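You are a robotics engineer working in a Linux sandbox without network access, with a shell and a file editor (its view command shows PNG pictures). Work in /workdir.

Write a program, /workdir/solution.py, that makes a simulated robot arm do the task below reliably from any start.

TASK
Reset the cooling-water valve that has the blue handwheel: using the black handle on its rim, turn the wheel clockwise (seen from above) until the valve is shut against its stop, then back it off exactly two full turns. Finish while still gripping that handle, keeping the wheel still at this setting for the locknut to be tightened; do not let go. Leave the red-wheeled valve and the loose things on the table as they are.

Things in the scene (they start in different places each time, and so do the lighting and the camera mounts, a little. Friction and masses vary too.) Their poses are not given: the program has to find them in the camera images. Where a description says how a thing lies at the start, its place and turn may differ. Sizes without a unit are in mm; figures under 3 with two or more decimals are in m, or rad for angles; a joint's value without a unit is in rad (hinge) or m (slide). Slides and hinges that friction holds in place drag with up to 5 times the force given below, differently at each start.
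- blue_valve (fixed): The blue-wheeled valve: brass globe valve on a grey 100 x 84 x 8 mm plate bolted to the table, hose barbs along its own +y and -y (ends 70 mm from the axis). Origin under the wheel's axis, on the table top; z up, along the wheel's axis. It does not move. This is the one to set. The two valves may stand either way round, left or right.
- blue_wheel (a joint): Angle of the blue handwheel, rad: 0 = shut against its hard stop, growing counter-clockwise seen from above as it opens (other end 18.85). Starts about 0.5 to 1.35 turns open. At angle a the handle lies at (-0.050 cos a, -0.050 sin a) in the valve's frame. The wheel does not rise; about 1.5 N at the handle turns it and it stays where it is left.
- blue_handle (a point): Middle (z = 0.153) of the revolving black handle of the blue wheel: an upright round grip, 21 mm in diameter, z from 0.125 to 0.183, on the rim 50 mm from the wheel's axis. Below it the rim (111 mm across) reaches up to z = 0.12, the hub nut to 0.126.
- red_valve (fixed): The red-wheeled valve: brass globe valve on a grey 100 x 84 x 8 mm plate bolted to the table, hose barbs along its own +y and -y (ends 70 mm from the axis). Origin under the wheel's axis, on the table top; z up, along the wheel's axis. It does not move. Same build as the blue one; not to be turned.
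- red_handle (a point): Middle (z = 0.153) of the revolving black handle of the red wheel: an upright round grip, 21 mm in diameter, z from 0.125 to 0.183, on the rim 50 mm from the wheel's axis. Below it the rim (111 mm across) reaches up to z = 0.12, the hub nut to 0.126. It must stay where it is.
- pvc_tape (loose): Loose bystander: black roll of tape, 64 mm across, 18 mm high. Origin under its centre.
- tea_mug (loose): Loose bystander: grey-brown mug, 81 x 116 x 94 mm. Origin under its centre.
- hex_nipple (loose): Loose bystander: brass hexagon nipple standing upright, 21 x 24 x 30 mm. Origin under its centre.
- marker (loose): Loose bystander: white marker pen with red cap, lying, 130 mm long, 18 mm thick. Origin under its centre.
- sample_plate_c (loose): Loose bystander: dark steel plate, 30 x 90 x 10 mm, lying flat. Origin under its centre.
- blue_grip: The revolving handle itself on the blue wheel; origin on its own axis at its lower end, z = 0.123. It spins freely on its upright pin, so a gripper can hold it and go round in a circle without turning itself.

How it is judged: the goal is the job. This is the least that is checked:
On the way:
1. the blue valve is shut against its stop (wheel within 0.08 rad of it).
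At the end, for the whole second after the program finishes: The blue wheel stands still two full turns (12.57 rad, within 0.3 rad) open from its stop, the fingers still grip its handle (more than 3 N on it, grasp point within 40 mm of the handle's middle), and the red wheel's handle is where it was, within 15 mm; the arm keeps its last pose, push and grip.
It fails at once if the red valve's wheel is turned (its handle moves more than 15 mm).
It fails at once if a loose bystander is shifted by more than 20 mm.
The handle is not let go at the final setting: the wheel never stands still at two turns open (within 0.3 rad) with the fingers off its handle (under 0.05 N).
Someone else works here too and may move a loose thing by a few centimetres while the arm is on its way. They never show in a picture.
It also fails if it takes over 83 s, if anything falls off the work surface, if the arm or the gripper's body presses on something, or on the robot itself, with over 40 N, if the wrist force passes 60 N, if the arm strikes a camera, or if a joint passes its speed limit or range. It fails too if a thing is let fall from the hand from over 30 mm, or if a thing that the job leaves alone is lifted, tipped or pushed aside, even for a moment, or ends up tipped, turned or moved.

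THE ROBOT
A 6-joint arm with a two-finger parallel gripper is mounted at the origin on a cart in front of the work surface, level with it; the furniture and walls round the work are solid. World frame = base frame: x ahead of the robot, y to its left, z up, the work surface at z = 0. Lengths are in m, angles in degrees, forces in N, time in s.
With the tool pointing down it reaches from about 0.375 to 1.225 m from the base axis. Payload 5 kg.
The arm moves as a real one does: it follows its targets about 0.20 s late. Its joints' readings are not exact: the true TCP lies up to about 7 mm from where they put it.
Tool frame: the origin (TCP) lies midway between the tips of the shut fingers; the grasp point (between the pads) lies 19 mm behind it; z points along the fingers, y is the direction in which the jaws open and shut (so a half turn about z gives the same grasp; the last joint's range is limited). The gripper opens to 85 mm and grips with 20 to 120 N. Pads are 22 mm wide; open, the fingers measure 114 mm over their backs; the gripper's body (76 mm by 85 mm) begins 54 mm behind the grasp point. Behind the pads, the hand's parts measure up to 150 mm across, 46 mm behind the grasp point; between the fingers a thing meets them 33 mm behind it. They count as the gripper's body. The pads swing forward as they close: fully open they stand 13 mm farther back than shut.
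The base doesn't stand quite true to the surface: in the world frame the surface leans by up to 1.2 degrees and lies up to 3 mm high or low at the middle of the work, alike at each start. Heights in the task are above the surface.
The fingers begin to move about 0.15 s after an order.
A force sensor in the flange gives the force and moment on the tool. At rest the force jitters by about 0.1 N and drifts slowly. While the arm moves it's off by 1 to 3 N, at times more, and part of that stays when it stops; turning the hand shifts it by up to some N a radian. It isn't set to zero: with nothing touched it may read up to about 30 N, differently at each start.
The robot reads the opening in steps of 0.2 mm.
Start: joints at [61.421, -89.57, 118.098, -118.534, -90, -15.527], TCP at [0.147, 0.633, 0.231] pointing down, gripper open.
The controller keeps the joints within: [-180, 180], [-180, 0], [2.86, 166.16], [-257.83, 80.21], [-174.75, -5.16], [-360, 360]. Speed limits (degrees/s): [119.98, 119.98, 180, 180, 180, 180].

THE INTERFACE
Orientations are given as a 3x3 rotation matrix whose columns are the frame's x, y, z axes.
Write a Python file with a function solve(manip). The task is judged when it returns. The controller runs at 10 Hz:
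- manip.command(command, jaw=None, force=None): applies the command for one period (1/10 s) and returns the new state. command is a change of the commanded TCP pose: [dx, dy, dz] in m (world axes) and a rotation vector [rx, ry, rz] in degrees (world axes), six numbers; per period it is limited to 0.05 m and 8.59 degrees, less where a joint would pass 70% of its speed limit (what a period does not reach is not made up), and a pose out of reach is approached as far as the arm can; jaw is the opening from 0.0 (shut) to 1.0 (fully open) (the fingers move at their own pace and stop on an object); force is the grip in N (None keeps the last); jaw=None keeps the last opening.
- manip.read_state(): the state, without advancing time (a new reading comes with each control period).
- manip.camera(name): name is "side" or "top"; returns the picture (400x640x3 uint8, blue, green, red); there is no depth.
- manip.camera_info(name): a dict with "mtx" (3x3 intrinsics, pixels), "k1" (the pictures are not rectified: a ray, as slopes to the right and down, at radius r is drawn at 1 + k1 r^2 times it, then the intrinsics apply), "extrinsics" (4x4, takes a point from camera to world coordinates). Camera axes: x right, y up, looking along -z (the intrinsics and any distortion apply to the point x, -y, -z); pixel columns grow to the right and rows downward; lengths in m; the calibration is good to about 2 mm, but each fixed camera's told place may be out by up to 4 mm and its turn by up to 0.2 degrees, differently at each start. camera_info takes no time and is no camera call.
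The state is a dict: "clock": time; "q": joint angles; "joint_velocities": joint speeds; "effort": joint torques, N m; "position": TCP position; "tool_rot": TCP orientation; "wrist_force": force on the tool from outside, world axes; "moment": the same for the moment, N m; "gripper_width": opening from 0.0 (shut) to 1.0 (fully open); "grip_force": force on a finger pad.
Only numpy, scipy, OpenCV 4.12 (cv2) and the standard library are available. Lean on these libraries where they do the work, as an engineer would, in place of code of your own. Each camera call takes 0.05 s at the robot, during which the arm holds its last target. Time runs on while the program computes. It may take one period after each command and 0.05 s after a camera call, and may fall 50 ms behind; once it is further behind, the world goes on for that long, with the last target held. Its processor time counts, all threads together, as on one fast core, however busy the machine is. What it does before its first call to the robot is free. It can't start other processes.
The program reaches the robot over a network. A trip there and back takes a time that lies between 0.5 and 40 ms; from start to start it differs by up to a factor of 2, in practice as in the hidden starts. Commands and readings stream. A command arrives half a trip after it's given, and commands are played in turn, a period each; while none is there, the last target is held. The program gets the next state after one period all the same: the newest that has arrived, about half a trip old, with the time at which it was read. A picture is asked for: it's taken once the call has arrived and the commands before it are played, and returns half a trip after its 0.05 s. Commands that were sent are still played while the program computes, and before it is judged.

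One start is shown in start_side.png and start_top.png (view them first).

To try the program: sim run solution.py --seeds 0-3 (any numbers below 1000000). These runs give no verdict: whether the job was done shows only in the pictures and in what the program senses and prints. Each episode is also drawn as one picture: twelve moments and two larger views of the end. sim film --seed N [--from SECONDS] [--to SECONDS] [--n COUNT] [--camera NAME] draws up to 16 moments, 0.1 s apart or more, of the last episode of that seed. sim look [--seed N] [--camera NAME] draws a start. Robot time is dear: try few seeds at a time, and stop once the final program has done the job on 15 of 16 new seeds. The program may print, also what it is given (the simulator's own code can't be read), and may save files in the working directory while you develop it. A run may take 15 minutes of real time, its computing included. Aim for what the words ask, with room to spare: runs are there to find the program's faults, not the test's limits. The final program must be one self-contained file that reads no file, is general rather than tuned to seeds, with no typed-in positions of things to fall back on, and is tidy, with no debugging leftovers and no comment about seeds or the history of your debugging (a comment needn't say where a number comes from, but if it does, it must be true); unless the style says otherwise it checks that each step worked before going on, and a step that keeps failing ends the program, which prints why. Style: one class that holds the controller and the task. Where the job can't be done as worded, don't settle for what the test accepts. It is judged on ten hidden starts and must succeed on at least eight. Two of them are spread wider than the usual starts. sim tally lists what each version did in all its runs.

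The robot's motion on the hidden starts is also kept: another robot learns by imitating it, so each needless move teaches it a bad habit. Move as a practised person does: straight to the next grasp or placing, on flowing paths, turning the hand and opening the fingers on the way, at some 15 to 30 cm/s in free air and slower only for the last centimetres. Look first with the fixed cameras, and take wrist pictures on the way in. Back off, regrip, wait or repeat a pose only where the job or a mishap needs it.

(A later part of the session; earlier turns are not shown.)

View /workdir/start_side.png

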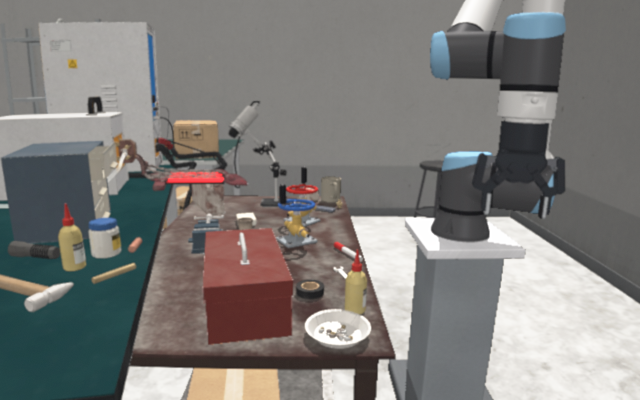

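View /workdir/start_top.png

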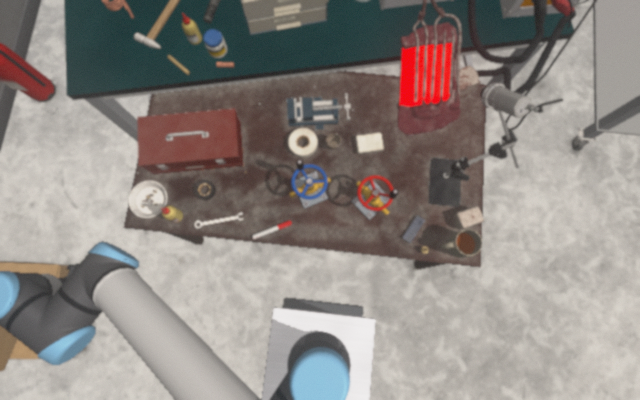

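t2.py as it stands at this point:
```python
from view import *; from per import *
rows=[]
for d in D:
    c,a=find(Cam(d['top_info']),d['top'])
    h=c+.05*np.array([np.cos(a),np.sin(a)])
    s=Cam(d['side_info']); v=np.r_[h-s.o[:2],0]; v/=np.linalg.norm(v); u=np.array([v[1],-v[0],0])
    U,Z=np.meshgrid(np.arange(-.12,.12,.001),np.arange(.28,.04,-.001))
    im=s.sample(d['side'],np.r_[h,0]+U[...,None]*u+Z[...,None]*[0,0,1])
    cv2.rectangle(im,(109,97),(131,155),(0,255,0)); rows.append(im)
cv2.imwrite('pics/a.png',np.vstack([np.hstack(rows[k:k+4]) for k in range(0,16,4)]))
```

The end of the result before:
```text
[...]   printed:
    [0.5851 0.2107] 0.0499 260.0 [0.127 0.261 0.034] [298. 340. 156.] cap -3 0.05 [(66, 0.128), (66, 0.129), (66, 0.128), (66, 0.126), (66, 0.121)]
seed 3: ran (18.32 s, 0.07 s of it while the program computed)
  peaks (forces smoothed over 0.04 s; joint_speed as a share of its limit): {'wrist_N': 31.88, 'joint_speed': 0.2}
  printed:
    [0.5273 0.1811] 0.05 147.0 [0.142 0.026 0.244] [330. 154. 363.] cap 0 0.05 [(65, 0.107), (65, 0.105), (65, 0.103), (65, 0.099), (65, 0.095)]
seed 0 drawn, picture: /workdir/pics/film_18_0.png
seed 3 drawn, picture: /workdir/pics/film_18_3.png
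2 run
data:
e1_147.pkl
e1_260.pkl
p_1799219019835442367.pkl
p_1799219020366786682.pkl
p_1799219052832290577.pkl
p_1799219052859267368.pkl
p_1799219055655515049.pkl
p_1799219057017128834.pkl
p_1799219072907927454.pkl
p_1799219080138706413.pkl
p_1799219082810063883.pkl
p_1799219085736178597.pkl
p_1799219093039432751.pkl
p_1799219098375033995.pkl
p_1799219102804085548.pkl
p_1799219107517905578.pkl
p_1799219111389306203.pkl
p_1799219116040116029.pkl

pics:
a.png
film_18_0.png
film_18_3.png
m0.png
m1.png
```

```bash
cd /workdir; cat > t3.py <<'E'
import pickle,numpy as np,cv2
np.set_printoptions(precision=2,suppress=True,linewidth=200,floatmode='fixed')
rows=[]
for n in (260,147):
    d=pickle.load(open(f'data/e1_{n}.pkl','rb')); ref=[c for t,c,s in d['L'] if t=='rest'][0]
    for i,(t,c,s) in enumerate(d['L']):
        if t=='fly' and i%3: continue
        print(t,'%.2f'%s['clock'],(c-ref)*1e3,(s['position']-ref)*1e3,s['wrist_force']-d['f0'],'%.1f %.0f'%(s['gripper_width']*85,s['grip_force']))
    rows.append(np.hstack([cv2.resize(p[1][40:260,210:390],None,fx=3,fy=3,interpolation=cv2.INTER_CUBIC) for p in d['pics']]))
cv2.imwrite('pics/a.png',np.vstack(rows))
E
python3 t3.py | sed 's/  */ /g'
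```

View /workdir/pics/a.png

View /workdir/pics/film_18_0.png

```text
fly 0.40 [-428.00 471.26 87.34] [-429.52 471.74 87.35] [-9.01 9.52 0.12] 85.0 0
fly 0.70 [-405.68 463.80 87.34] [-422.04 469.35 87.35] [-10.30 9.74 -0.30] 55.2 0
fly 1.00 [-361.97 446.50 87.34] [-392.96 459.14 87.36] [-9.11 9.80 -0.76] 51.1 0
fly 1.30 [-303.92 417.44 87.34] [-344.74 438.63 87.35] [-8.67 9.36 -0.31] 51.1 0
fly 1.60 [-239.11 375.37 87.34] [-284.37 405.93 87.36] [-6.39 9.86 -0.45] 51.1 0
fly 1.90 [-174.91 320.91 87.34] [-219.42 360.24 87.37] [-4.52 7.78 -0.21] 51.1 0
fly 2.20 [-117.58 257.02 87.34] [-157.02 302.86 87.37] [-4.65 7.03 -0.28] 51.1 0
fly 2.50 [-71.33 188.74 87.34] [-102.87 237.41 87.37] [-2.53 5.49 -0.42] 51.1 0
fly 2.80 [-37.89 122.48 87.34] [-60.48 169.41 87.36] [-0.56 3.73 -1.10] 51.1 0
fly 3.10 [-16.53 65.01 87.34] [-30.84 105.45 87.36] [-0.05 3.17 0.09] 51.1 0
fly 3.40 [-4.91 22.77 87.34] [-12.65 52.23 87.35] [-0.89 1.02 0.10] 51.1 0
fly 3.70 [-0.30 1.51 87.34] [-3.34 16.00 87.35] [-0.15 0.20 -0.23] 51.1 0
hover 3.90 [ 0.00 0.00 87.34] [-0.78 4.02 87.34] [-0.03 -0.22 -0.64] 51.1 0
hover 4.00 [ 0.00 0.00 87.34] [-0.31 1.66 87.35] [-0.76 0.72 -0.27] 51.1 0
hover 4.10 [ 0.00 0.00 87.34] [-0.12 0.65 87.35] [-0.33 0.38 -0.27] 51.1 0
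hover 4.20 [ 0.00 0.00 87.34] [-0.04 0.25 87.35] [-0.21 0.72 -0.05] 51.1 0
hover 4.30 [ 0.00 0.00 87.34] [-0.02 0.10 87.34] [ 0.03 0.61 -0.25] 51.1 0
down 4.57 [ 0.00 0.00 81.10] [ 0.03 0.01 87.23] [ 0.00 0.47 -0.09] 51.1 0
down 4.67 [ 0.00 0.00 74.87] [ 0.12 0.01 85.12] [-0.38 -0.11 -0.24] 51.1 0
down 4.77 [ 0.00 0.00 68.63] [ 0.10 0.01 80.69] [-0.55 -0.43 0.09] 51.1 0
down 4.87 [ 0.00 0.00 62.39] [ 0.08 0.01 75.16] [-0.28 -0.39 0.28] 51.1 0
down 4.97 [ 0.00 0.00 56.15] [ 0.07 0.01 69.19] [-0.21 -0.09 0.39] 51.1 0
down 5.07 [ 0.00 0.00 49.91] [ 0.07 0.01 63.06] [-0.03 -0.40 -0.20] 51.1 0
down 5.17 [ 0.00 0.00 43.67] [ 0.06 0.00 56.86] [-0.72 -1.06 0.14] 51.1 0
down 5.27 [ 0.00 0.00 37.43] [ 0.07 0.01 50.64] [ 0.29 -0.53 0.30] 51.1 0
down 5.37 [ 0.00 0.00 31.19] [ 0.07 0.00 44.40] [-0.09 0.09 0.58] 51.1 0
down 5.47 [ 0.00 0.00 24.96] [ 0.06 0.00 38.16] [-0.45 0.24 0.29] 51.1 0
down 5.57 [ 0.00 0.00 18.72] [ 0.06 0.00 31.92] [-0.42 -0.36 0.35] 51.1 0
down 5.67 [ 0.00 0.00 12.48] [ 0.07 -0.00 25.69] [ 0.60 -0.08 0.67] 51.1 0
down 5.77 [0.00 0.00 6.24] [ 0.07 -0.00 19.45] [-0.15 0.01 0.05] 51.1 0
down 5.87 [0.00 0.00 0.00] [ 0.07 0.00 13.21] [ 0.20 -0.21 0.52] 51.1 0
rest 5.97 [0.00 0.00 0.00] [0.03 0.00 7.09] [ 0.15 -0.25 0.43] 51.1 0
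rest 6.07 [0.00 0.00 0.00] [-0.08 -0.01 2.98] [-0.02 0.40 -0.03] 51.1 0
rest 6.17 [0.00 0.00 0.00] [-0.07 -0.00 1.16] [-0.31 0.20 0.11] 51.1 0
rest 6.27 [0.00 0.00 0.00] [-0.03 -0.00 0.45] [-0.02 -0.38 -0.24] 51.1 0
rest 6.37 [0.00 0.00 0.00] [-0.01 0.00 0.17] [0.00 0.00 0.00] 51.1 0
close 6.62 [0.00 0.00 0.00] [0.00 0.00 0.02] [-0.25 0.08 0.17] 51.1 0
close 6.72 [0.00 0.00 0.00] [-0.00 0.01 0.00] [ 0.27 -0.00 0.20] 51.1 0
close 6.83 [0.00 0.00 0.00] [0.00 0.00 0.01] [0.18 0.21 0.14] 49.0 0
close 6.92 [0.00 0.00 0.00] [0.00 0.01 0.01] [-0.01 0.38 -0.19] 46.3 0
close 7.03 [0.00 0.00 0.00] [0.00 0.00 0.00] [ 0.17 0.19 -0.16] 43.7 0
close 7.12 [0.00 0.00 0.00] [0.00 0.01 0.00] [-0.09 -0.13 -0.01] 41.1 0
close 7.22 [0.00 0.00 0.00] [0.00 0.01 0.01] [-0.08 0.18 0.11] 38.2 0
close 7.33 [0.00 0.00 0.00] [0.00 0.00 0.01] [0.18 0.28 0.16] 35.6 0
close 7.42 [0.00 0.00 0.00] [-0.00 0.00 0.00] [-0.09 0.19 -0.23] 33.0 0
close 7.53 [0.00 0.00 0.00] [0.00 0.00 0.00] [ 0.03 0.10 -0.07] 30.3 0
close 7.62 [0.00 0.00 0.00] [0.00 0.00 0.00] [-0.01 0.23 -0.30] 27.5 0
close 7.72 [0.00 0.00 0.00] [-0.00 0.01 0.00] [-0.11 0.03 0.08] 24.8 0
close 7.83 [0.00 0.00 0.00] [-0.00 0.02 0.00] [-1.15 5.71 2.22] 22.2 3
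close 7.92 [0.00 0.00 0.00] [-0.02 0.48 0.07] [-3.81 13.78 8.98] 20.1 40
close 8.03 [0.00 0.00 0.00] [-0.01 0.57 0.16] [-2.71 9.79 4.82] 20.1 40
close 8.12 [0.00 0.00 0.00] [-0.02 0.57 0.16] [-2.74 9.99 4.67] 20.1 40
close 8.22 [0.00 0.00 0.00] [-0.02 0.57 0.16] [-2.58 9.76 4.84] 20.1 40
close 8.32 [0.00 0.00 0.00] [-0.02 0.58 0.16] [-2.66 9.62 4.65] 20.1 40
close 8.43 [0.00 0.00 0.00] [-0.02 0.58 0.16] [-2.55 9.89 4.55] 20.1 40
close 8.53 [0.00 0.00 0.00] [-0.02 0.58 0.16] [-2.91 9.92 4.76] 20.1 40
relax 8.62 [-0.06 0.20 0.10] [-0.02 0.59 0.16] [-2.54 9.73 4.60] 20.1 40
relax 8.72 [-0.11 0.39 0.19] [-0.05 0.67 0.18] [-1.87 9.39 3.62] 20.1 40
relax 8.82 [-0.15 0.58 0.26] [-0.08 0.73 0.20] [-1.01 8.15 2.01] 20.1 39
relax 8.93 [-0.17 0.74 0.30] [-0.11 0.79 0.24] [0.20 6.33 0.61] 20.1 39
relax 9.03 [-0.16 0.87 0.31] [-0.13 0.85 0.27] [ 0.95 4.41 -0.71] 20.1 39
relax 9.12 [-0.14 0.96 0.30] [-0.14 0.90 0.28] [ 1.22 3.01 -1.15] 20.1 39
relax 9.22 [-0.12 1.02 0.27] [-0.13 0.94 0.29] [ 0.98 1.29 -1.42] 20.1 39
relax 9.32 [-0.10 1.04 0.25] [-0.12 0.97 0.28] [ 0.56 0.66 -0.71] 20.1 39
relax 9.43 [-0.09 1.06 0.23] [-0.11 0.99 0.27] [ 0.01 -0.10 -0.03] 20.1 39
relax 9.53 [-0.09 1.06 0.23] [-0.10 1.00 0.26] [-0.25 -0.55 0.38] 20.1 39
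relax 9.62 [-0.09 1.04 0.24] [-0.09 1.01 0.26] [-0.55 -0.56 1.02] 20.1 39
relax 9.72 [-0.10 1.03 0.26] [-0.09 1.00 0.26] [-0.88 -0.69 0.67] 20.1 39
relax 9.82 [-0.12 1.02 0.27] [-0.10 1.00 0.26] [-0.36 -0.84 0.32] 20.1 39
relax 9.93 [-0.13 1.00 0.28] [-0.10 0.99 0.27] [ 0.20 -0.66 0.02] 20.1 39
relax 10.03 [-0.13 0.99 0.28] [-0.11 0.98 0.28] [ 0.14 -0.58 -0.61] 20.1 39
step 10.28 [-0.30 0.00 0.28] [-0.10 0.91 0.28] [ 0.85 0.06 -0.60] 20.1 39
hold 10.38 [-0.30 0.00 0.28] [-0.14 0.76 0.29] [ 1.94 4.47 -1.85] 20.1 39
hold 10.48 [-0.30 0.00 0.28] [-0.17 0.66 0.29] [ 3.68 8.23 -3.00] 20.1 39
hold 10.58 [-0.30 0.00 0.28] [-0.19 0.61 0.30] [ 4.12 9.67 -3.61] 20.1 39
hold 10.68 [-0.30 0.00 0.28] [-0.20 0.59 0.30] [ 4.52 10.43 -3.65] 20.1 39
hold 10.78 [-0.30 0.00 0.28] [-0.19 0.58 0.30] [ 4.38 10.31 -3.69] 20.1 39
hold 10.88 [-0.30 0.00 0.28] [-0.20 0.59 0.29] [ 4.40 10.68 -3.42] 20.1 39
step 10.98 [-0.13 0.99 0.28] [-0.20 0.63 0.30] [ 4.53 10.17 -3.60] 20.1 39
hold 11.08 [-0.13 0.99 0.28] [-0.17 0.81 0.29] [ 2.61 5.81 -2.56] 20.1 39
hold 11.18 [-0.13 0.99 0.28] [-0.14 0.91 0.28] [ 1.22 2.52 -1.46] 20.1 40
hold 11.28 [-0.13 0.99 0.28] [-0.13 0.96 0.28] [ 0.54 0.83 -1.02] 20.1 40
hold 11.38 [-0.13 0.99 0.28] [-0.12 0.98 0.28] [-0.05 0.32 -0.74] 20.1 40
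hold 11.48 [-0.13 0.99 0.28] [-0.12 0.98 0.28] [-0.01 0.29 -0.78] 20.1 40
hold 11.58 [-0.13 0.99 0.28] [-0.12 0.99 0.28] [ 0.08 -0.04 -0.71] 20.1 40
step 11.68 [0.05 1.97 0.28] [-0.11 1.00 0.27] [ 0.01 -0.36 -0.27] 20.1 40
hold 11.78 [0.05 1.97 0.28] [-0.07 1.15 0.27] [-1.16 -5.36 0.81] 20.1 40
hold 11.88 [0.05 1.97 0.28] [-0.04 1.26 0.27] [-2.94 -8.97 1.81] 20.1 40
hold 11.98 [0.05 1.97 0.28] [-0.03 1.31 0.26] [ -3.10 -10.37 2.47] 20.1 40
hold 12.08 [0.05 1.97 0.28] [-0.02 1.33 0.27] [ -3.62 -11.11 2.66] 20.1 40
hold 12.18 [0.05 1.97 0.28] [-0.02 1.34 0.27] [ -3.64 -11.10 2.64] 20.1 40
hold 12.28 [0.05 1.97 0.28] [-0.02 1.34 0.26] [ -3.57 -11.42 2.51] 20.1 40
step 12.38 [-0.13 0.99 0.28] [-0.02 1.30 0.26] [ -3.56 -10.55 2.57] 20.1 40
hold 12.48 [-0.13 0.99 0.28] [-0.04 1.12 0.27] [-1.53 -6.66 1.18] 20.1 40
hold 12.58 [-0.13 0.99 0.28] [-0.07 1.01 0.28] [-0.12 -3.14 -0.10] 20.1 40
hold 12.68 [-0.13 0.99 0.28] [-0.09 0.97 0.28] [ 0.42 -1.61 -0.72] 20.1 40
hold 12.78 [-0.13 0.99 0.28] [-0.10 0.95 0.28] [ 0.54 -1.02 -0.58] 20.1 40
hold 12.88 [-0.13 0.99 0.28] [-0.10 0.94 0.28] [ 0.78 -0.73 -0.67] 20.1 40
hold 12.98 [-0.13 0.99 0.28] [-0.10 0.94 0.28] [ 0.66 -0.63 -0.68] 20.1 40
step 13.08 [-0.13 0.99 1.28] [-0.10 0.94 0.30] [ 1.19 -0.59 -1.43] 20.1 40
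hold 13.18 [-0.13 0.99 1.28] [-0.20 0.94 0.45] [ 5.69 -0.04 -10.04] 20.1 39
hold 13.28 [-0.13 0.99 1.28] [-0.36 0.95 0.53] [ 6.36 -0.02 -13.57] 20.1 39
hold 13.38 [-0.13 0.99 1.28] [-0.48 0.98 0.54] [ 6.45 0.55 -14.79] 20.1 40
hold 13.48 [-0.13 0.99 1.28] [-0.54 0.99 0.55] [ 6.10 0.85 -15.09] 20.1 40
hold 13.58 [-0.13 0.99 1.28] [-0.56 0.99 0.56] [ 6.22 0.86 -15.05] 20.1 40
hold 13.68 [-0.13 0.99 1.28] [-0.56 0.99 0.56] [ 6.39 0.90 -15.23] 20.1 40
step 13.78 [-0.13 0.99 0.28] [-0.56 0.99 0.55] [ 5.87 0.90 -14.37] 20.1 40
hold 13.88 [-0.13 0.99 0.28] [-0.47 0.99 0.39] [ 1.31 0.33 -6.17] 20.1 40
hold 13.98 [-0.13 0.99 0.28] [-0.39 0.99 0.29] [-2.74 -0.04 0.22] 20.1 41
hold 14.08 [-0.13 0.99 0.28] [-0.36 0.99 0.25] [-4.34 -0.22 2.43] 20.1 41
hold 14.18 [-0.13 0.99 0.28] [-0.34 0.99 0.24] [-4.77 -0.31 3.30] 20.1 41
hold 14.28 [-0.13 0.99 0.28] [-0.34 0.99 0.23] [-5.28 -0.24 3.48] 20.1 41
hold 14.38 [-0.13 0.99 0.28] [-0.33 0.99 0.23] [-5.32 -0.36 3.44] 20.1 41
turn 14.48 [-1.11 1.17 0.28] [-0.35 0.99 0.23] [-4.75 -0.33 3.36] 20.1 41
turn 14.58 [-2.09 1.38 0.28] [-0.55 1.07 0.29] [ 1.50 -0.24 -1.83] 20.1 41
turn 14.68 [-3.06 1.60 0.28] [-0.96 1.15 0.34] [ 5.90 0.14 -5.91] 20.1 41
turn 14.78 [-4.03 1.84 0.28] [-1.79 1.32 0.32] [ 6.19 0.04 -5.66] 20.1 41
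turn 14.88 [-5.00 2.10 0.28] [-2.72 1.53 0.32] [ 6.39 -0.38 -6.03] 20.1 41
turn 14.98 [-5.96 2.38 0.28] [-3.68 1.77 0.31] [ 6.24 0.10 -6.15] 20.1 41
turn 15.08 [-6.91 2.68 0.28] [-4.65 2.03 0.30] [ 6.24 0.26 -5.96] 20.1 41
turn 15.18 [-7.86 3.00 0.28] [-5.61 2.32 0.29] [ 6.36 0.16 -6.18] 20.1 41
turn 15.28 [-8.80 3.34 0.28] [-6.56 2.61 0.29] [ 6.95 0.04 -6.50] 20.1 41
turn 15.38 [-9.73 3.70 0.28] [-7.52 2.94 0.27] [ 6.53 -0.26 -6.95] 20.1 41
turn 15.48 [-10.66 4.07 0.28] [-8.47 3.28 0.26] [ 6.32 0.28 -6.77] 20.1 40
turn 15.58 [-11.58 4.46 0.28] [-9.41 3.63 0.25] [ 7.27 -0.03 -7.26] 20.1 40
turn 15.68 [-12.49 4.88 0.28] [-10.34 4.01 0.25] [ 8.01 0.58 -7.41] 20.1 40
turn 15.78 [-13.39 5.31 0.28] [-11.27 4.41 0.24] [ 7.74 0.77 -7.68] 20.1 40
turn 15.88 [-14.29 5.75 0.28] [-12.18 4.82 0.24] [ 7.40 0.75 -7.79] 20.1 40
turn 15.98 [-15.17 6.22 0.28] [-13.10 5.26 0.22] [ 7.58 1.28 -8.03] 20.1 40
turn 16.08 [-16.05 6.70 0.28] [-13.99 5.70 0.22] [ 7.79 0.72 -8.26] 20.1 40
turn 16.18 [-16.91 7.20 0.28] [-14.88 6.17 0.21] [ 7.71 0.69 -8.42] 20.1 40
turn 16.28 [-17.77 7.72 0.28] [-15.76 6.65 0.20] [ 7.57 1.05 -8.73] 20.1 40
turn 16.38 [-18.61 8.26 0.28] [-16.62 7.16 0.20] [ 7.63 0.87 -8.65] 20.1 40
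turn 16.48 [-19.45 8.81 0.28] [-17.48 7.68 0.19] [ 8.61 0.98 -9.30] 20.1 40
turn 16.58 [-20.27 9.38 0.28] [-18.33 8.21 0.19] [ 8.58 1.24 -9.37] 20.1 40
turn 16.68 [-21.08 9.96 0.28] [-19.16 8.76 0.18] [ 8.25 1.45 -9.89] 20.1 40
turn 16.78 [-21.88 10.56 0.28] [-19.98 9.33 0.18] [ 8.70 1.19 -10.14] 20.1 40
turn 16.88 [-22.67 11.18 0.28] [-20.80 9.92 0.17] [ 9.53 1.06 -9.90] 20.1 40
turn 16.98 [-23.44 11.81 0.28] [-21.59 10.52 0.17] [ 9.62 1.19 -10.08] 20.1 40
turn 17.08 [-24.21 12.46 0.28] [-22.38 11.13 0.16] [ 9.58 1.42 -9.92] 20.1 40
turn 17.18 [-24.95 13.12 0.28] [-23.15 11.76 0.16] [ 9.45 1.46 -10.90] 20.1 40
turn 17.28 [-25.69 13.80 0.28] [-23.91 12.41 0.15] [ 10.00 1.53 -11.17] 20.1 40
turn 17.38 [-26.41 14.49 0.28] [-24.66 13.07 0.15] [ 10.39 0.97 -11.52] 20.1 40
turn 17.48 [-27.12 15.20 0.28] [-25.39 13.75 0.15] [ 10.12 0.91 -12.26] 20.1 40
turn 17.58 [-27.81 15.92 0.28] [-26.11 14.44 0.14] [ 10.17 1.24 -12.46] 20.1 40
turn 17.68 [-28.49 16.65 0.28] [-26.82 15.14 0.14] [ 10.07 1.50 -12.63] 20.1 40
turn 17.78 [-29.16 17.40 0.28] [-27.51 15.85 0.14] [ 10.65 1.65 -12.46] 20.1 40
turn 17.88 [-29.80 18.16 0.28] [-28.18 16.58 0.13] [ 11.02 1.69 -13.01] 20.1 40
turn 17.98 [-30.44 18.94 0.28] [-28.84 17.32 0.13] [ 11.34 1.43 -12.90] 20.1 40
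turn 18.08 [-31.06 19.72 0.28] [-29.49 18.08 0.13] [ 12.10 1.53 -13.21] 20.1 40
turn 18.18 [-31.66 20.52 0.28] [-30.12 18.85 0.13] [ 12.01 1.13 -13.85] 20.1 40
turn 18.28 [-32.24 21.33 0.28] [-30.73 19.62 0.13] [ 12.51 1.02 -14.09] 20.1 40
turn 18.38 [-32.81 22.15 0.28] [-31.33 20.41 0.12] [ 12.66 1.18 -13.77] 20.1 40
turn 18.48 [-33.37 22.99 0.28] [-31.91 21.21 0.12] [ 12.63 0.57 -14.14] 20.1 40
turn 18.58 [-33.90 23.83 0.28] [-32.48 22.03 0.12] [ 12.86 0.64 -14.06] 20.1 40
turn 18.68 [-34.42 24.68 0.28] [-33.03 22.85 0.11] [ 12.50 0.97 -14.52] 20.1 40
turn 18.78 [-34.93 25.55 0.28] [-33.56 23.68 0.11] [ 12.95 0.90 -14.72] 20.1 40
turn 18.88 [-35.41 26.42 0.28] [-34.08 24.52 0.11] [ 13.72 0.18 -14.94] 20.1 40
turn 18.98 [-35.88 27.31 0.28] [-34.57 25.37 0.11] [ 13.62 -0.19 -15.41] 20.1 40
turn 19.08 [-36.33 28.20 0.28] [-35.05 26.23 0.12] [ 13.59 -0.20 -15.35] 20.1 40
turn 19.18 [-36.76 29.10 0.28] [-35.52 27.11 0.11] [ 13.30 -0.23 -15.25] 20.1 40
turn 19.28 [-37.17 30.01 0.28] [-35.96 27.99 0.11] [ 13.43 -0.23 -15.65] 20.1 40
turn 19.38 [-37.57 30.93 0.28] [-36.39 28.87 0.11] [ 13.39 -0.47 -15.88] 20.1 40
turn 19.48 [-37.94 31.86 0.28] [-36.80 29.77 0.11] [ 13.76 -0.65 -16.04] 20.1 40
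turn 19.58 [-38.30 32.79 0.28] [-37.20 30.67 0.11] [ 14.50 -0.68 -15.69] 20.1 40
turn 19.68 [-38.64 33.73 0.28] [-37.58 31.59 0.10] [ 13.93 -1.01 -15.43] 20.1 40
turn 19.78 [-38.96 34.68 0.28] [-37.93 32.50 0.10] [ 14.36 -1.39 -15.47] 20.1 40
turn 19.88 [-39.26 35.63 0.28] [-38.27 33.43 0.10] [ 13.74 -1.70 -15.76] 20.1 40
turn 19.98 [-39.55 36.59 0.28] [-38.60 34.36 0.10] [ 13.77 -2.27 -15.54] 20.1 40
turn 20.08 [-39.81 37.56 0.28] [-38.90 35.29 0.10] [ 13.72 -1.90 -15.80] 20.1 40
turn 20.18 [-40.05 38.53 0.28] [-39.18 36.24 0.10] [ 13.89 -2.53 -15.59] 20.1 40
turn 20.28 [-40.28 39.50 0.28] [-39.45 37.19 0.10] [ 13.40 -3.34 -15.51] 20.1 40
fly 0.31 [-337.23 424.24 87.35] [-338.55 424.84 87.34] [-0.33 2.78 -0.05] 85.0 0
fly 0.61 [-318.33 415.25 87.35] [-332.58 422.08 87.35] [-1.43 2.64 -0.16] 56.4 0
fly 0.91 [-281.70 395.56 87.35] [-308.53 410.28 87.36] [-1.03 3.07 -0.87] 51.1 0
fly 1.21 [-233.81 364.72 87.35] [-268.65 387.76 87.37] [-0.80 1.96 -0.32] 51.1 0
fly 1.51 [-181.40 322.90 87.35] [-219.30 354.08 87.38] [-0.75 1.49 -1.11] 51.1 0
fly 1.81 [-130.62 271.70 87.35] [-167.11 309.74 87.39] [ 0.40 1.27 -1.19] 51.1 0
fly 2.11 [-86.32 214.32 87.35] [-117.94 256.77 87.40] [-0.79 1.78 0.08] 51.1 0
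fly 2.41 [-51.44 155.24 87.35] [-76.15 198.75 87.40] [0.16 0.90 0.69] 51.1 0
fly 2.71 [-26.82 99.57 87.35] [-44.12 140.41 87.41] [ 0.30 0.72 -0.89] 51.1 0
fly 3.01 [-11.49 52.37 87.35] [-22.19 86.84 87.38] [-0.10 -0.00 -0.81] 51.1 0
fly 3.31 [-3.36 18.22 87.35] [-9.01 43.02 87.37] [-0.02 -0.41 -0.21] 51.1 0
fly 3.61 [-0.20 1.21 87.35] [-2.39 13.38 87.36] [-0.36 -0.12 -0.81] 51.1 0
hover 3.81 [ 0.00 -0.00 87.35] [-0.57 3.45 87.35] [ 0.17 0.21 -0.46] 51.1 0
hover 3.91 [ 0.00 -0.00 87.35] [-0.23 1.43 87.35] [-0.17 0.26 -0.69] 51.1 0
hover 4.01 [ 0.00 -0.00 87.35] [-0.08 0.57 87.35] [ 0.13 0.02 -0.34] 51.1 0
hover 4.11 [ 0.00 -0.00 87.35] [-0.03 0.21 87.34] [-0.25 0.12 -0.33] 51.1 0
hover 4.21 [ 0.00 -0.00 87.35] [-0.01 0.08 87.35] [-0.37 0.15 -0.38] 51.1 0
down 4.47 [ 0.00 0.00 81.11] [ 0.02 0.01 87.28] [-0.37 0.30 -0.06] 51.1 0
down 4.57 [ 0.00 0.00 74.87] [ 0.12 0.01 85.39] [-0.26 0.18 0.23] 51.1 0
down 4.67 [ 0.00 0.00 68.63] [ 0.11 0.01 81.11] [ 0.04 -0.13 -0.17] 51.1 0
down 4.77 [ 0.00 0.00 62.39] [ 0.09 0.01 75.64] [-0.55 -0.12 -0.19] 51.1 0
down 4.87 [ 0.00 0.00 56.15] [ 0.08 0.01 69.70] [-0.14 0.20 -0.27] 51.1 0
down 4.97 [ 0.00 0.00 49.91] [ 0.08 0.01 63.57] [-0.39 -0.12 -0.57] 51.1 0
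down 5.07 [ 0.00 0.00 43.67] [ 0.08 0.00 57.38] [ 0.87 -0.78 0.20] 51.1 0
down 5.17 [ 0.00 0.00 37.43] [ 0.08 0.00 51.12] [ 0.10 -0.15 -0.87] 51.1 0
down 5.27 [ 0.00 0.00 31.19] [ 0.08 0.01 44.90] [ 0.13 -0.33 -0.71] 51.1 0
down 5.37 [ 0.00 0.00 24.96] [ 0.08 0.01 38.67] [ 0.29 -0.27 0.15] 51.1 0
down 5.47 [ 0.00 0.00 18.72] [ 0.08 0.01 32.44] [-0.18 -0.11 -0.26] 51.1 0
down 5.57 [ 0.00 0.00 12.48] [ 0.08 0.00 26.21] [ 0.21 -0.15 0.09] 51.1 0
down 5.67 [0.00 0.00 6.24] [ 0.08 0.00 19.96] [-0.28 -0.33 0.40] 51.1 0
down 5.77 [0.00 0.00 0.00] [ 0.08 0.01 13.72] [-0.19 -0.30 0.24] 51.1 0
rest 5.87 [0.00 0.00 0.00] [ 0.06 -0.00 7.56] [ 0.11 0.04 -0.74] 51.1 0
rest 5.97 [0.00 0.00 0.00] [-0.07 -0.01 3.24] [ 0.17 0.07 -0.41] 51.1 0
rest 6.07 [0.00 0.00 0.00] [-0.06 -0.01 1.27] [-0.32 -0.04 -0.21] 51.1 0
rest 6.17 [0.00 0.00 0.00] [-0.03 -0.01 0.49] [-0.05 0.20 0.07] 51.1 0
rest 6.27 [0.00 0.00 0.00] [-0.01 -0.00 0.18] [0.00 0.00 0.00] 51.1 0
close 6.53 [0.00 0.00 0.00] [ 0.00 -0.00 0.01] [-0.05 -0.00 0.25] 51.1 0
close 6.62 [0.00 0.00 0.00] [ 0.00 -0.00 0.01] [-0.12 -0.01 -0.02] 51.1 0
close 6.72 [0.00 0.00 0.00] [ 0.00 -0.00 0.00] [0.18 0.06 0.13] 49.7 0
close 6.83 [0.00 0.00 0.00] [ 0.00 -0.00 -0.00] [-0.04 -0.06 -0.02] 46.8 0
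close 6.92 [0.00 0.00 0.00] [ 0.00 -0.00 -0.00] [ 0.07 -0.04 0.17] 44.2 0
close 7.03 [0.00 0.00 0.00] [ 0.00 -0.00 0.01] [-0.31 -0.01 -0.07] 41.6 0
close 7.12 [0.00 0.00 0.00] [ 0.00 -0.00 -0.00] [-0.14 0.05 -0.03] 38.9 0
close 7.22 [0.00 0.00 0.00] [ 0.00 -0.00 0.00] [0.19 0.15 0.20] 36.1 0
close 7.33 [0.00 0.00 0.00] [ 0.00 -0.00 -0.01] [ 0.36 -0.23 0.09] 33.4 0
close 7.42 [0.00 0.00 0.00] [ 0.00 -0.00 -0.00] [-0.10 -0.14 0.42] 30.8 0
close 7.53 [0.00 0.00 0.00] [0.00 0.00 0.00] [0.10 1.44 1.59] 28.2 2
close 7.62 [0.00 0.00 0.00] [0.09 0.26 0.12] [-0.79 7.27 3.72] 25.6 3
close 7.72 [0.00 0.00 0.00] [0.17 0.31 0.22] [-0.77 6.72 4.79] 22.9 3
close 7.83 [0.00 0.00 0.00] [0.26 0.30 0.31] [-4.23 2.92 9.79] 20.3 24
close 7.92 [0.00 0.00 0.00] [0.26 0.27 0.39] [-3.35 3.79 8.03] 20.1 40
close 8.03 [0.00 0.00 0.00] [0.26 0.28 0.39] [-3.10 4.18 8.27] 20.1 40
close 8.12 [0.00 0.00 0.00] [0.26 0.28 0.39] [-2.93 3.92 7.87] 20.1 40
close 8.22 [0.00 0.00 0.00] [0.26 0.27 0.39] [-3.18 4.08 7.82] 20.1 40
close 8.32 [0.00 0.00 0.00] [0.26 0.28 0.39] [-3.30 4.13 7.65] 20.1 40
close 8.43 [0.00 0.00 0.00] [0.26 0.28 0.39] [-2.99 4.00 8.09] 20.1 40
relax 8.53 [-0.06 0.08 0.16] [0.26 0.28 0.40] [-2.90 4.04 7.80] 20.1 40
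relax 8.62 [-0.12 0.16 0.32] [0.22 0.31 0.42] [-1.94 4.12 5.99] 20.1 40
relax 8.72 [-0.16 0.24 0.44] [0.16 0.36 0.47] [-0.05 4.08 3.26] 20.1 39
relax 8.82 [-0.16 0.32 0.50] [0.12 0.37 0.52] [1.64 3.68 0.01] 20.1 39
relax 8.93 [-0.12 0.40 0.50] [0.08 0.40 0.56] [ 3.42 2.84 -2.27] 20.1 39
relax 9.03 [-0.06 0.46 0.46] [0.07 0.43 0.57] [ 3.99 2.22 -3.13] 20.1 39
relax 9.12 [0.02 0.50 0.39] [0.08 0.45 0.56] [ 3.43 1.29 -2.41] 20.1 39
relax 9.22 [0.09 0.53 0.35] [0.12 0.47 0.54] [ 2.12 0.65 -0.93] 20.1 39
relax 9.32 [0.13 0.54 0.33] [0.16 0.50 0.52] [ 0.05 -0.03 1.27] 20.1 39
relax 9.43 [0.14 0.54 0.35] [0.19 0.51 0.49] [-1.36 -0.49 2.77] 20.1 39
relax 9.53 [0.11 0.53 0.41] [0.21 0.51 0.49] [-1.76 -1.06 3.06] 20.1 40
relax 9.62 [0.07 0.51 0.47] [0.20 0.52 0.50] [-1.32 -0.54 2.61] 20.1 40
relax 9.72 [0.05 0.50 0.52] [0.19 0.51 0.52] [-0.68 -0.61 1.54] 20.1 39
relax 9.82 [0.03 0.48 0.55] [0.16 0.49 0.54] [ 0.43 -0.37 -0.11] 20.1 39
relax 9.93 [0.04 0.48 0.55] [0.15 0.48 0.56] [ 1.48 -0.24 -1.32] 20.1 39
step 10.19 [-0.80 1.02 0.55] [0.13 0.48 0.58] [ 2.32 -0.21 -2.25] 20.1 39
hold 10.29 [-0.80 1.02 0.55] [-0.02 0.58 0.61] [ 6.88 -2.51 -5.90] 20.1 39
hold 10.39 [-0.80 1.02 0.55] [-0.13 0.64 0.65] [10.64 -3.93 -9.52] 20.1 39
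hold 10.49 [-0.80 1.02 0.55] [-0.18 0.66 0.67] [ 11.96 -4.85 -10.73] 20.1 39
hold 10.59 [-0.80 1.02 0.55] [-0.19 0.68 0.68] [ 12.84 -4.78 -11.58] 20.1 39
hold 10.69 [-0.80 1.02 0.55] [-0.21 0.68 0.68] [ 13.25 -5.09 -11.61] 20.1 39
hold 10.79 [-0.80 1.02 0.55] [-0.20 0.68 0.68] [ 13.14 -4.83 -11.93] 20.1 39
step 10.89 [0.04 0.48 0.55] [-0.19 0.67 0.68] [ 13.12 -4.97 -11.83] 20.1 39
hold 10.99 [0.04 0.48 0.55] [-0.05 0.55 0.64] [ 8.94 -3.32 -8.37] 20.1 40
hold 11.09 [0.04 0.48 0.55] [0.07 0.49 0.60] [ 4.91 -1.69 -4.89] 20.1 40
hold 11.19 [0.04 0.48 0.55] [0.12 0.46 0.59] [ 3.29 -0.69 -3.12] 20.1 40
hold 11.29 [0.04 0.48 0.55] [0.14 0.45 0.58] [ 2.45 -0.61 -2.61] 20.1 40
hold 11.39 [0.04 0.48 0.55] [0.15 0.45 0.58] [ 2.19 -0.88 -2.44] 20.1 40
hold 11.49 [0.04 0.48 0.55] [0.15 0.45 0.58] [ 2.18 -0.89 -2.35] 20.1 40
step 11.59 [ 0.88 -0.07 0.55] [0.15 0.44 0.58] [ 1.74 -0.54 -2.47] 20.1 40
hold 11.69 [ 0.88 -0.07 0.55] [0.29 0.36 0.54] [-2.72 1.97 1.16] 20.1 41
hold 11.79 [ 0.88 -0.07 0.55] [0.41 0.29 0.50] [-6.76 3.43 5.01] 20.1 41
hold 11.89 [ 0.88 -0.07 0.55] [0.45 0.27 0.48] [-8.55 4.37 6.17] 20.1 41
hold 11.99 [ 0.88 -0.07 0.55] [0.47 0.26 0.48] [-9.05 4.56 6.82] 20.1 41
hold 12.09 [ 0.88 -0.07 0.55] [0.48 0.26 0.47] [-9.38 4.69 7.08] 20.1 41
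hold 12.19 [ 0.88 -0.07 0.55] [0.48 0.25 0.48] [-9.44 4.76 7.23] 20.1 41
step 12.29 [0.04 0.48 0.55] [0.47 0.27 0.48] [-9.20 4.69 6.78] 20.1 41
hold 12.39 [0.04 0.48 0.55] [0.32 0.39 0.51] [-5.06 3.01 3.64] 20.1 41
hold 12.49 [0.04 0.48 0.55] [0.21 0.45 0.55] [-0.85 1.32 -0.05] 20.1 41
hold 12.59 [0.04 0.48 0.55] [0.16 0.47 0.57] [ 0.52 0.80 -1.92] 20.1 40
hold 12.69 [0.04 0.48 0.55] [0.14 0.48 0.57] [ 1.26 0.53 -2.07] 20.1 40
hold 12.79 [0.04 0.48 0.55] [0.13 0.49 0.57] [ 1.59 0.20 -1.99] 20.1 40
hold 12.89 [0.04 0.48 0.55] [0.13 0.49 0.57] [ 1.60 -0.01 -2.52] 20.1 40
step 12.99 [0.04 0.48 1.55] [0.12 0.49 0.59] [ 1.86 0.36 -3.05] 20.1 40
hold 13.09 [0.04 0.48 1.55] [0.04 0.48 0.74] [ 6.67 0.91 -11.51] 20.1 40
hold 13.19 [0.04 0.48 1.55] [-0.09 0.40 0.85] [ 9.81 -0.62 -17.50] 20.1 40
hold 13.29 [0.04 0.48 1.55] [-0.16 0.34 0.88] [ 11.04 -1.11 -19.67] 20.1 40
hold 13.39 [0.04 0.48 1.55] [-0.19 0.31 0.90] [ 11.54 -1.22 -20.93] 20.1 40
hold 13.49 [0.04 0.48 1.55] [-0.20 0.29 0.90] [ 11.81 -1.23 -20.74] 20.1 40
hold 13.59 [0.04 0.48 1.55] [-0.20 0.29 0.91] [ 11.90 -1.40 -21.13] 20.1 40
step 13.69 [0.04 0.48 0.55] [-0.20 0.29 0.90] [ 11.55 -1.44 -20.37] 20.1 40
hold 13.79 [0.04 0.48 0.55] [-0.11 0.30 0.74] [ 6.70 -1.95 -11.50] 20.1 40
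hold 13.89 [0.04 0.48 0.55] [-0.02 0.31 0.62] [ 2.31 -2.68 -4.57] 20.1 41
hold 13.99 [0.04 0.48 0.55] [0.02 0.32 0.58] [ 0.36 -3.18 -1.33] 20.1 41
hold 14.09 [0.04 0.48 0.55] [0.04 0.32 0.56] [-0.65 -3.06 -0.50] 20.1 42
hold 14.19 [0.04 0.48 0.55] [0.04 0.33 0.55] [-0.71 -3.00 -0.05] 20.1 42
hold 14.29 [0.04 0.48 0.55] [0.05 0.32 0.55] [-0.66 -3.17 -0.09] 20.1 42
turn 14.39 [0.59 1.31 0.55] [0.06 0.33 0.55] [-1.28 -3.56 0.27] 20.1 42
turn 14.49 [1.16 2.13 0.55] [0.20 0.56 0.54] [-2.20 -3.89 1.52] 20.1 42
turn 14.59 [1.75 2.94 0.55] [0.55 1.14 0.53] [-3.64 -3.56 2.38] 20.1 42
turn 14.69 [2.35 3.74 0.55] [1.01 1.89 0.53] [-4.65 -2.98 3.00] 20.1 42
turn 14.79 [2.97 4.53 0.55] [1.51 2.70 0.52] [-5.75 -2.60 3.99] 20.1 42
turn 14.89 [3.60 5.30 0.55] [2.07 3.53 0.53] [-6.70 -1.78 5.24] 20.1 42
turn 14.99 [4.25 6.06 0.55] [2.63 4.35 0.52] [-7.57 -1.36 5.98] 20.1 42
turn 15.09 [4.92 6.81 0.55] [3.22 5.18 0.52] [-8.49 -0.91 6.72] 20.1 42
turn 15.19 [5.59 7.54 0.55] [3.83 5.99 0.52] [-8.89 0.19 7.98] 20.1 42
turn 15.29 [6.29 8.26 0.55] [4.45 6.79 0.52] [-10.14 0.98 9.09] 20.1 42
turn 15.39 [7.00 8.97 0.55] [5.10 7.58 0.52] [-10.81 1.96 9.59] 20.1 43
turn 15.49 [7.72 9.66 0.55] [5.75 8.35 0.52] [-11.78 2.60 9.64] 20.1 43
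turn 15.59 [ 8.45 10.34 0.55] [6.43 9.12 0.53] [-12.67 3.49 10.67] 20.1 43
turn 15.69 [ 9.20 11.00 0.55] [7.12 9.86 0.53] [-12.74 4.88 11.54] 20.1 43
turn 15.79 [ 9.96 11.65 0.55] [ 7.82 10.60 0.53] [-13.32 5.74 12.17] 20.1 43
turn 15.89 [10.74 12.28 0.55] [ 8.55 11.32 0.54] [-14.26 6.27 12.67] 20.1 43
turn 15.99 [11.52 12.90 0.55] [ 9.28 12.03 0.55] [-14.92 7.35 12.99] 20.1 43
turn 16.09 [12.32 13.50 0.55] [10.03 12.72 0.55] [-15.94 8.52 12.96] 20.1 43
turn 16.19 [13.13 14.09 0.55] [10.79 13.40 0.56] [-16.16 9.46 14.08] 20.1 43
turn 16.29 [13.96 14.66 0.55] [11.57 14.07 0.56] [-16.72 10.72 14.70] 20.1 43
turn 16.39 [14.79 15.21 0.55] [12.36 14.72 0.58] [-17.13 11.55 15.00] 20.1 43
turn 16.49 [15.63 15.74 0.55] [13.17 15.35 0.58] [-17.55 12.80 14.91] 20.1 43
turn 16.59 [16.49 16.26 0.55] [13.98 15.96 0.58] [-17.91 14.28 15.02] 20.1 43
turn 16.69 [17.36 16.76 0.55] [14.81 16.56 0.59] [-18.21 14.84 15.12] 20.1 43
turn 16.79 [18.23 17.25 0.55] [15.66 17.15 0.61] [-18.45 16.15 15.49] 20.1 43
turn 16.89 [19.12 17.71 0.55] [16.52 17.71 0.62] [-18.82 17.45 15.50] 20.1 43
turn 16.99 [20.01 18.16 0.55] [17.38 18.25 0.63] [-18.19 18.53 15.91] 20.1 44
```

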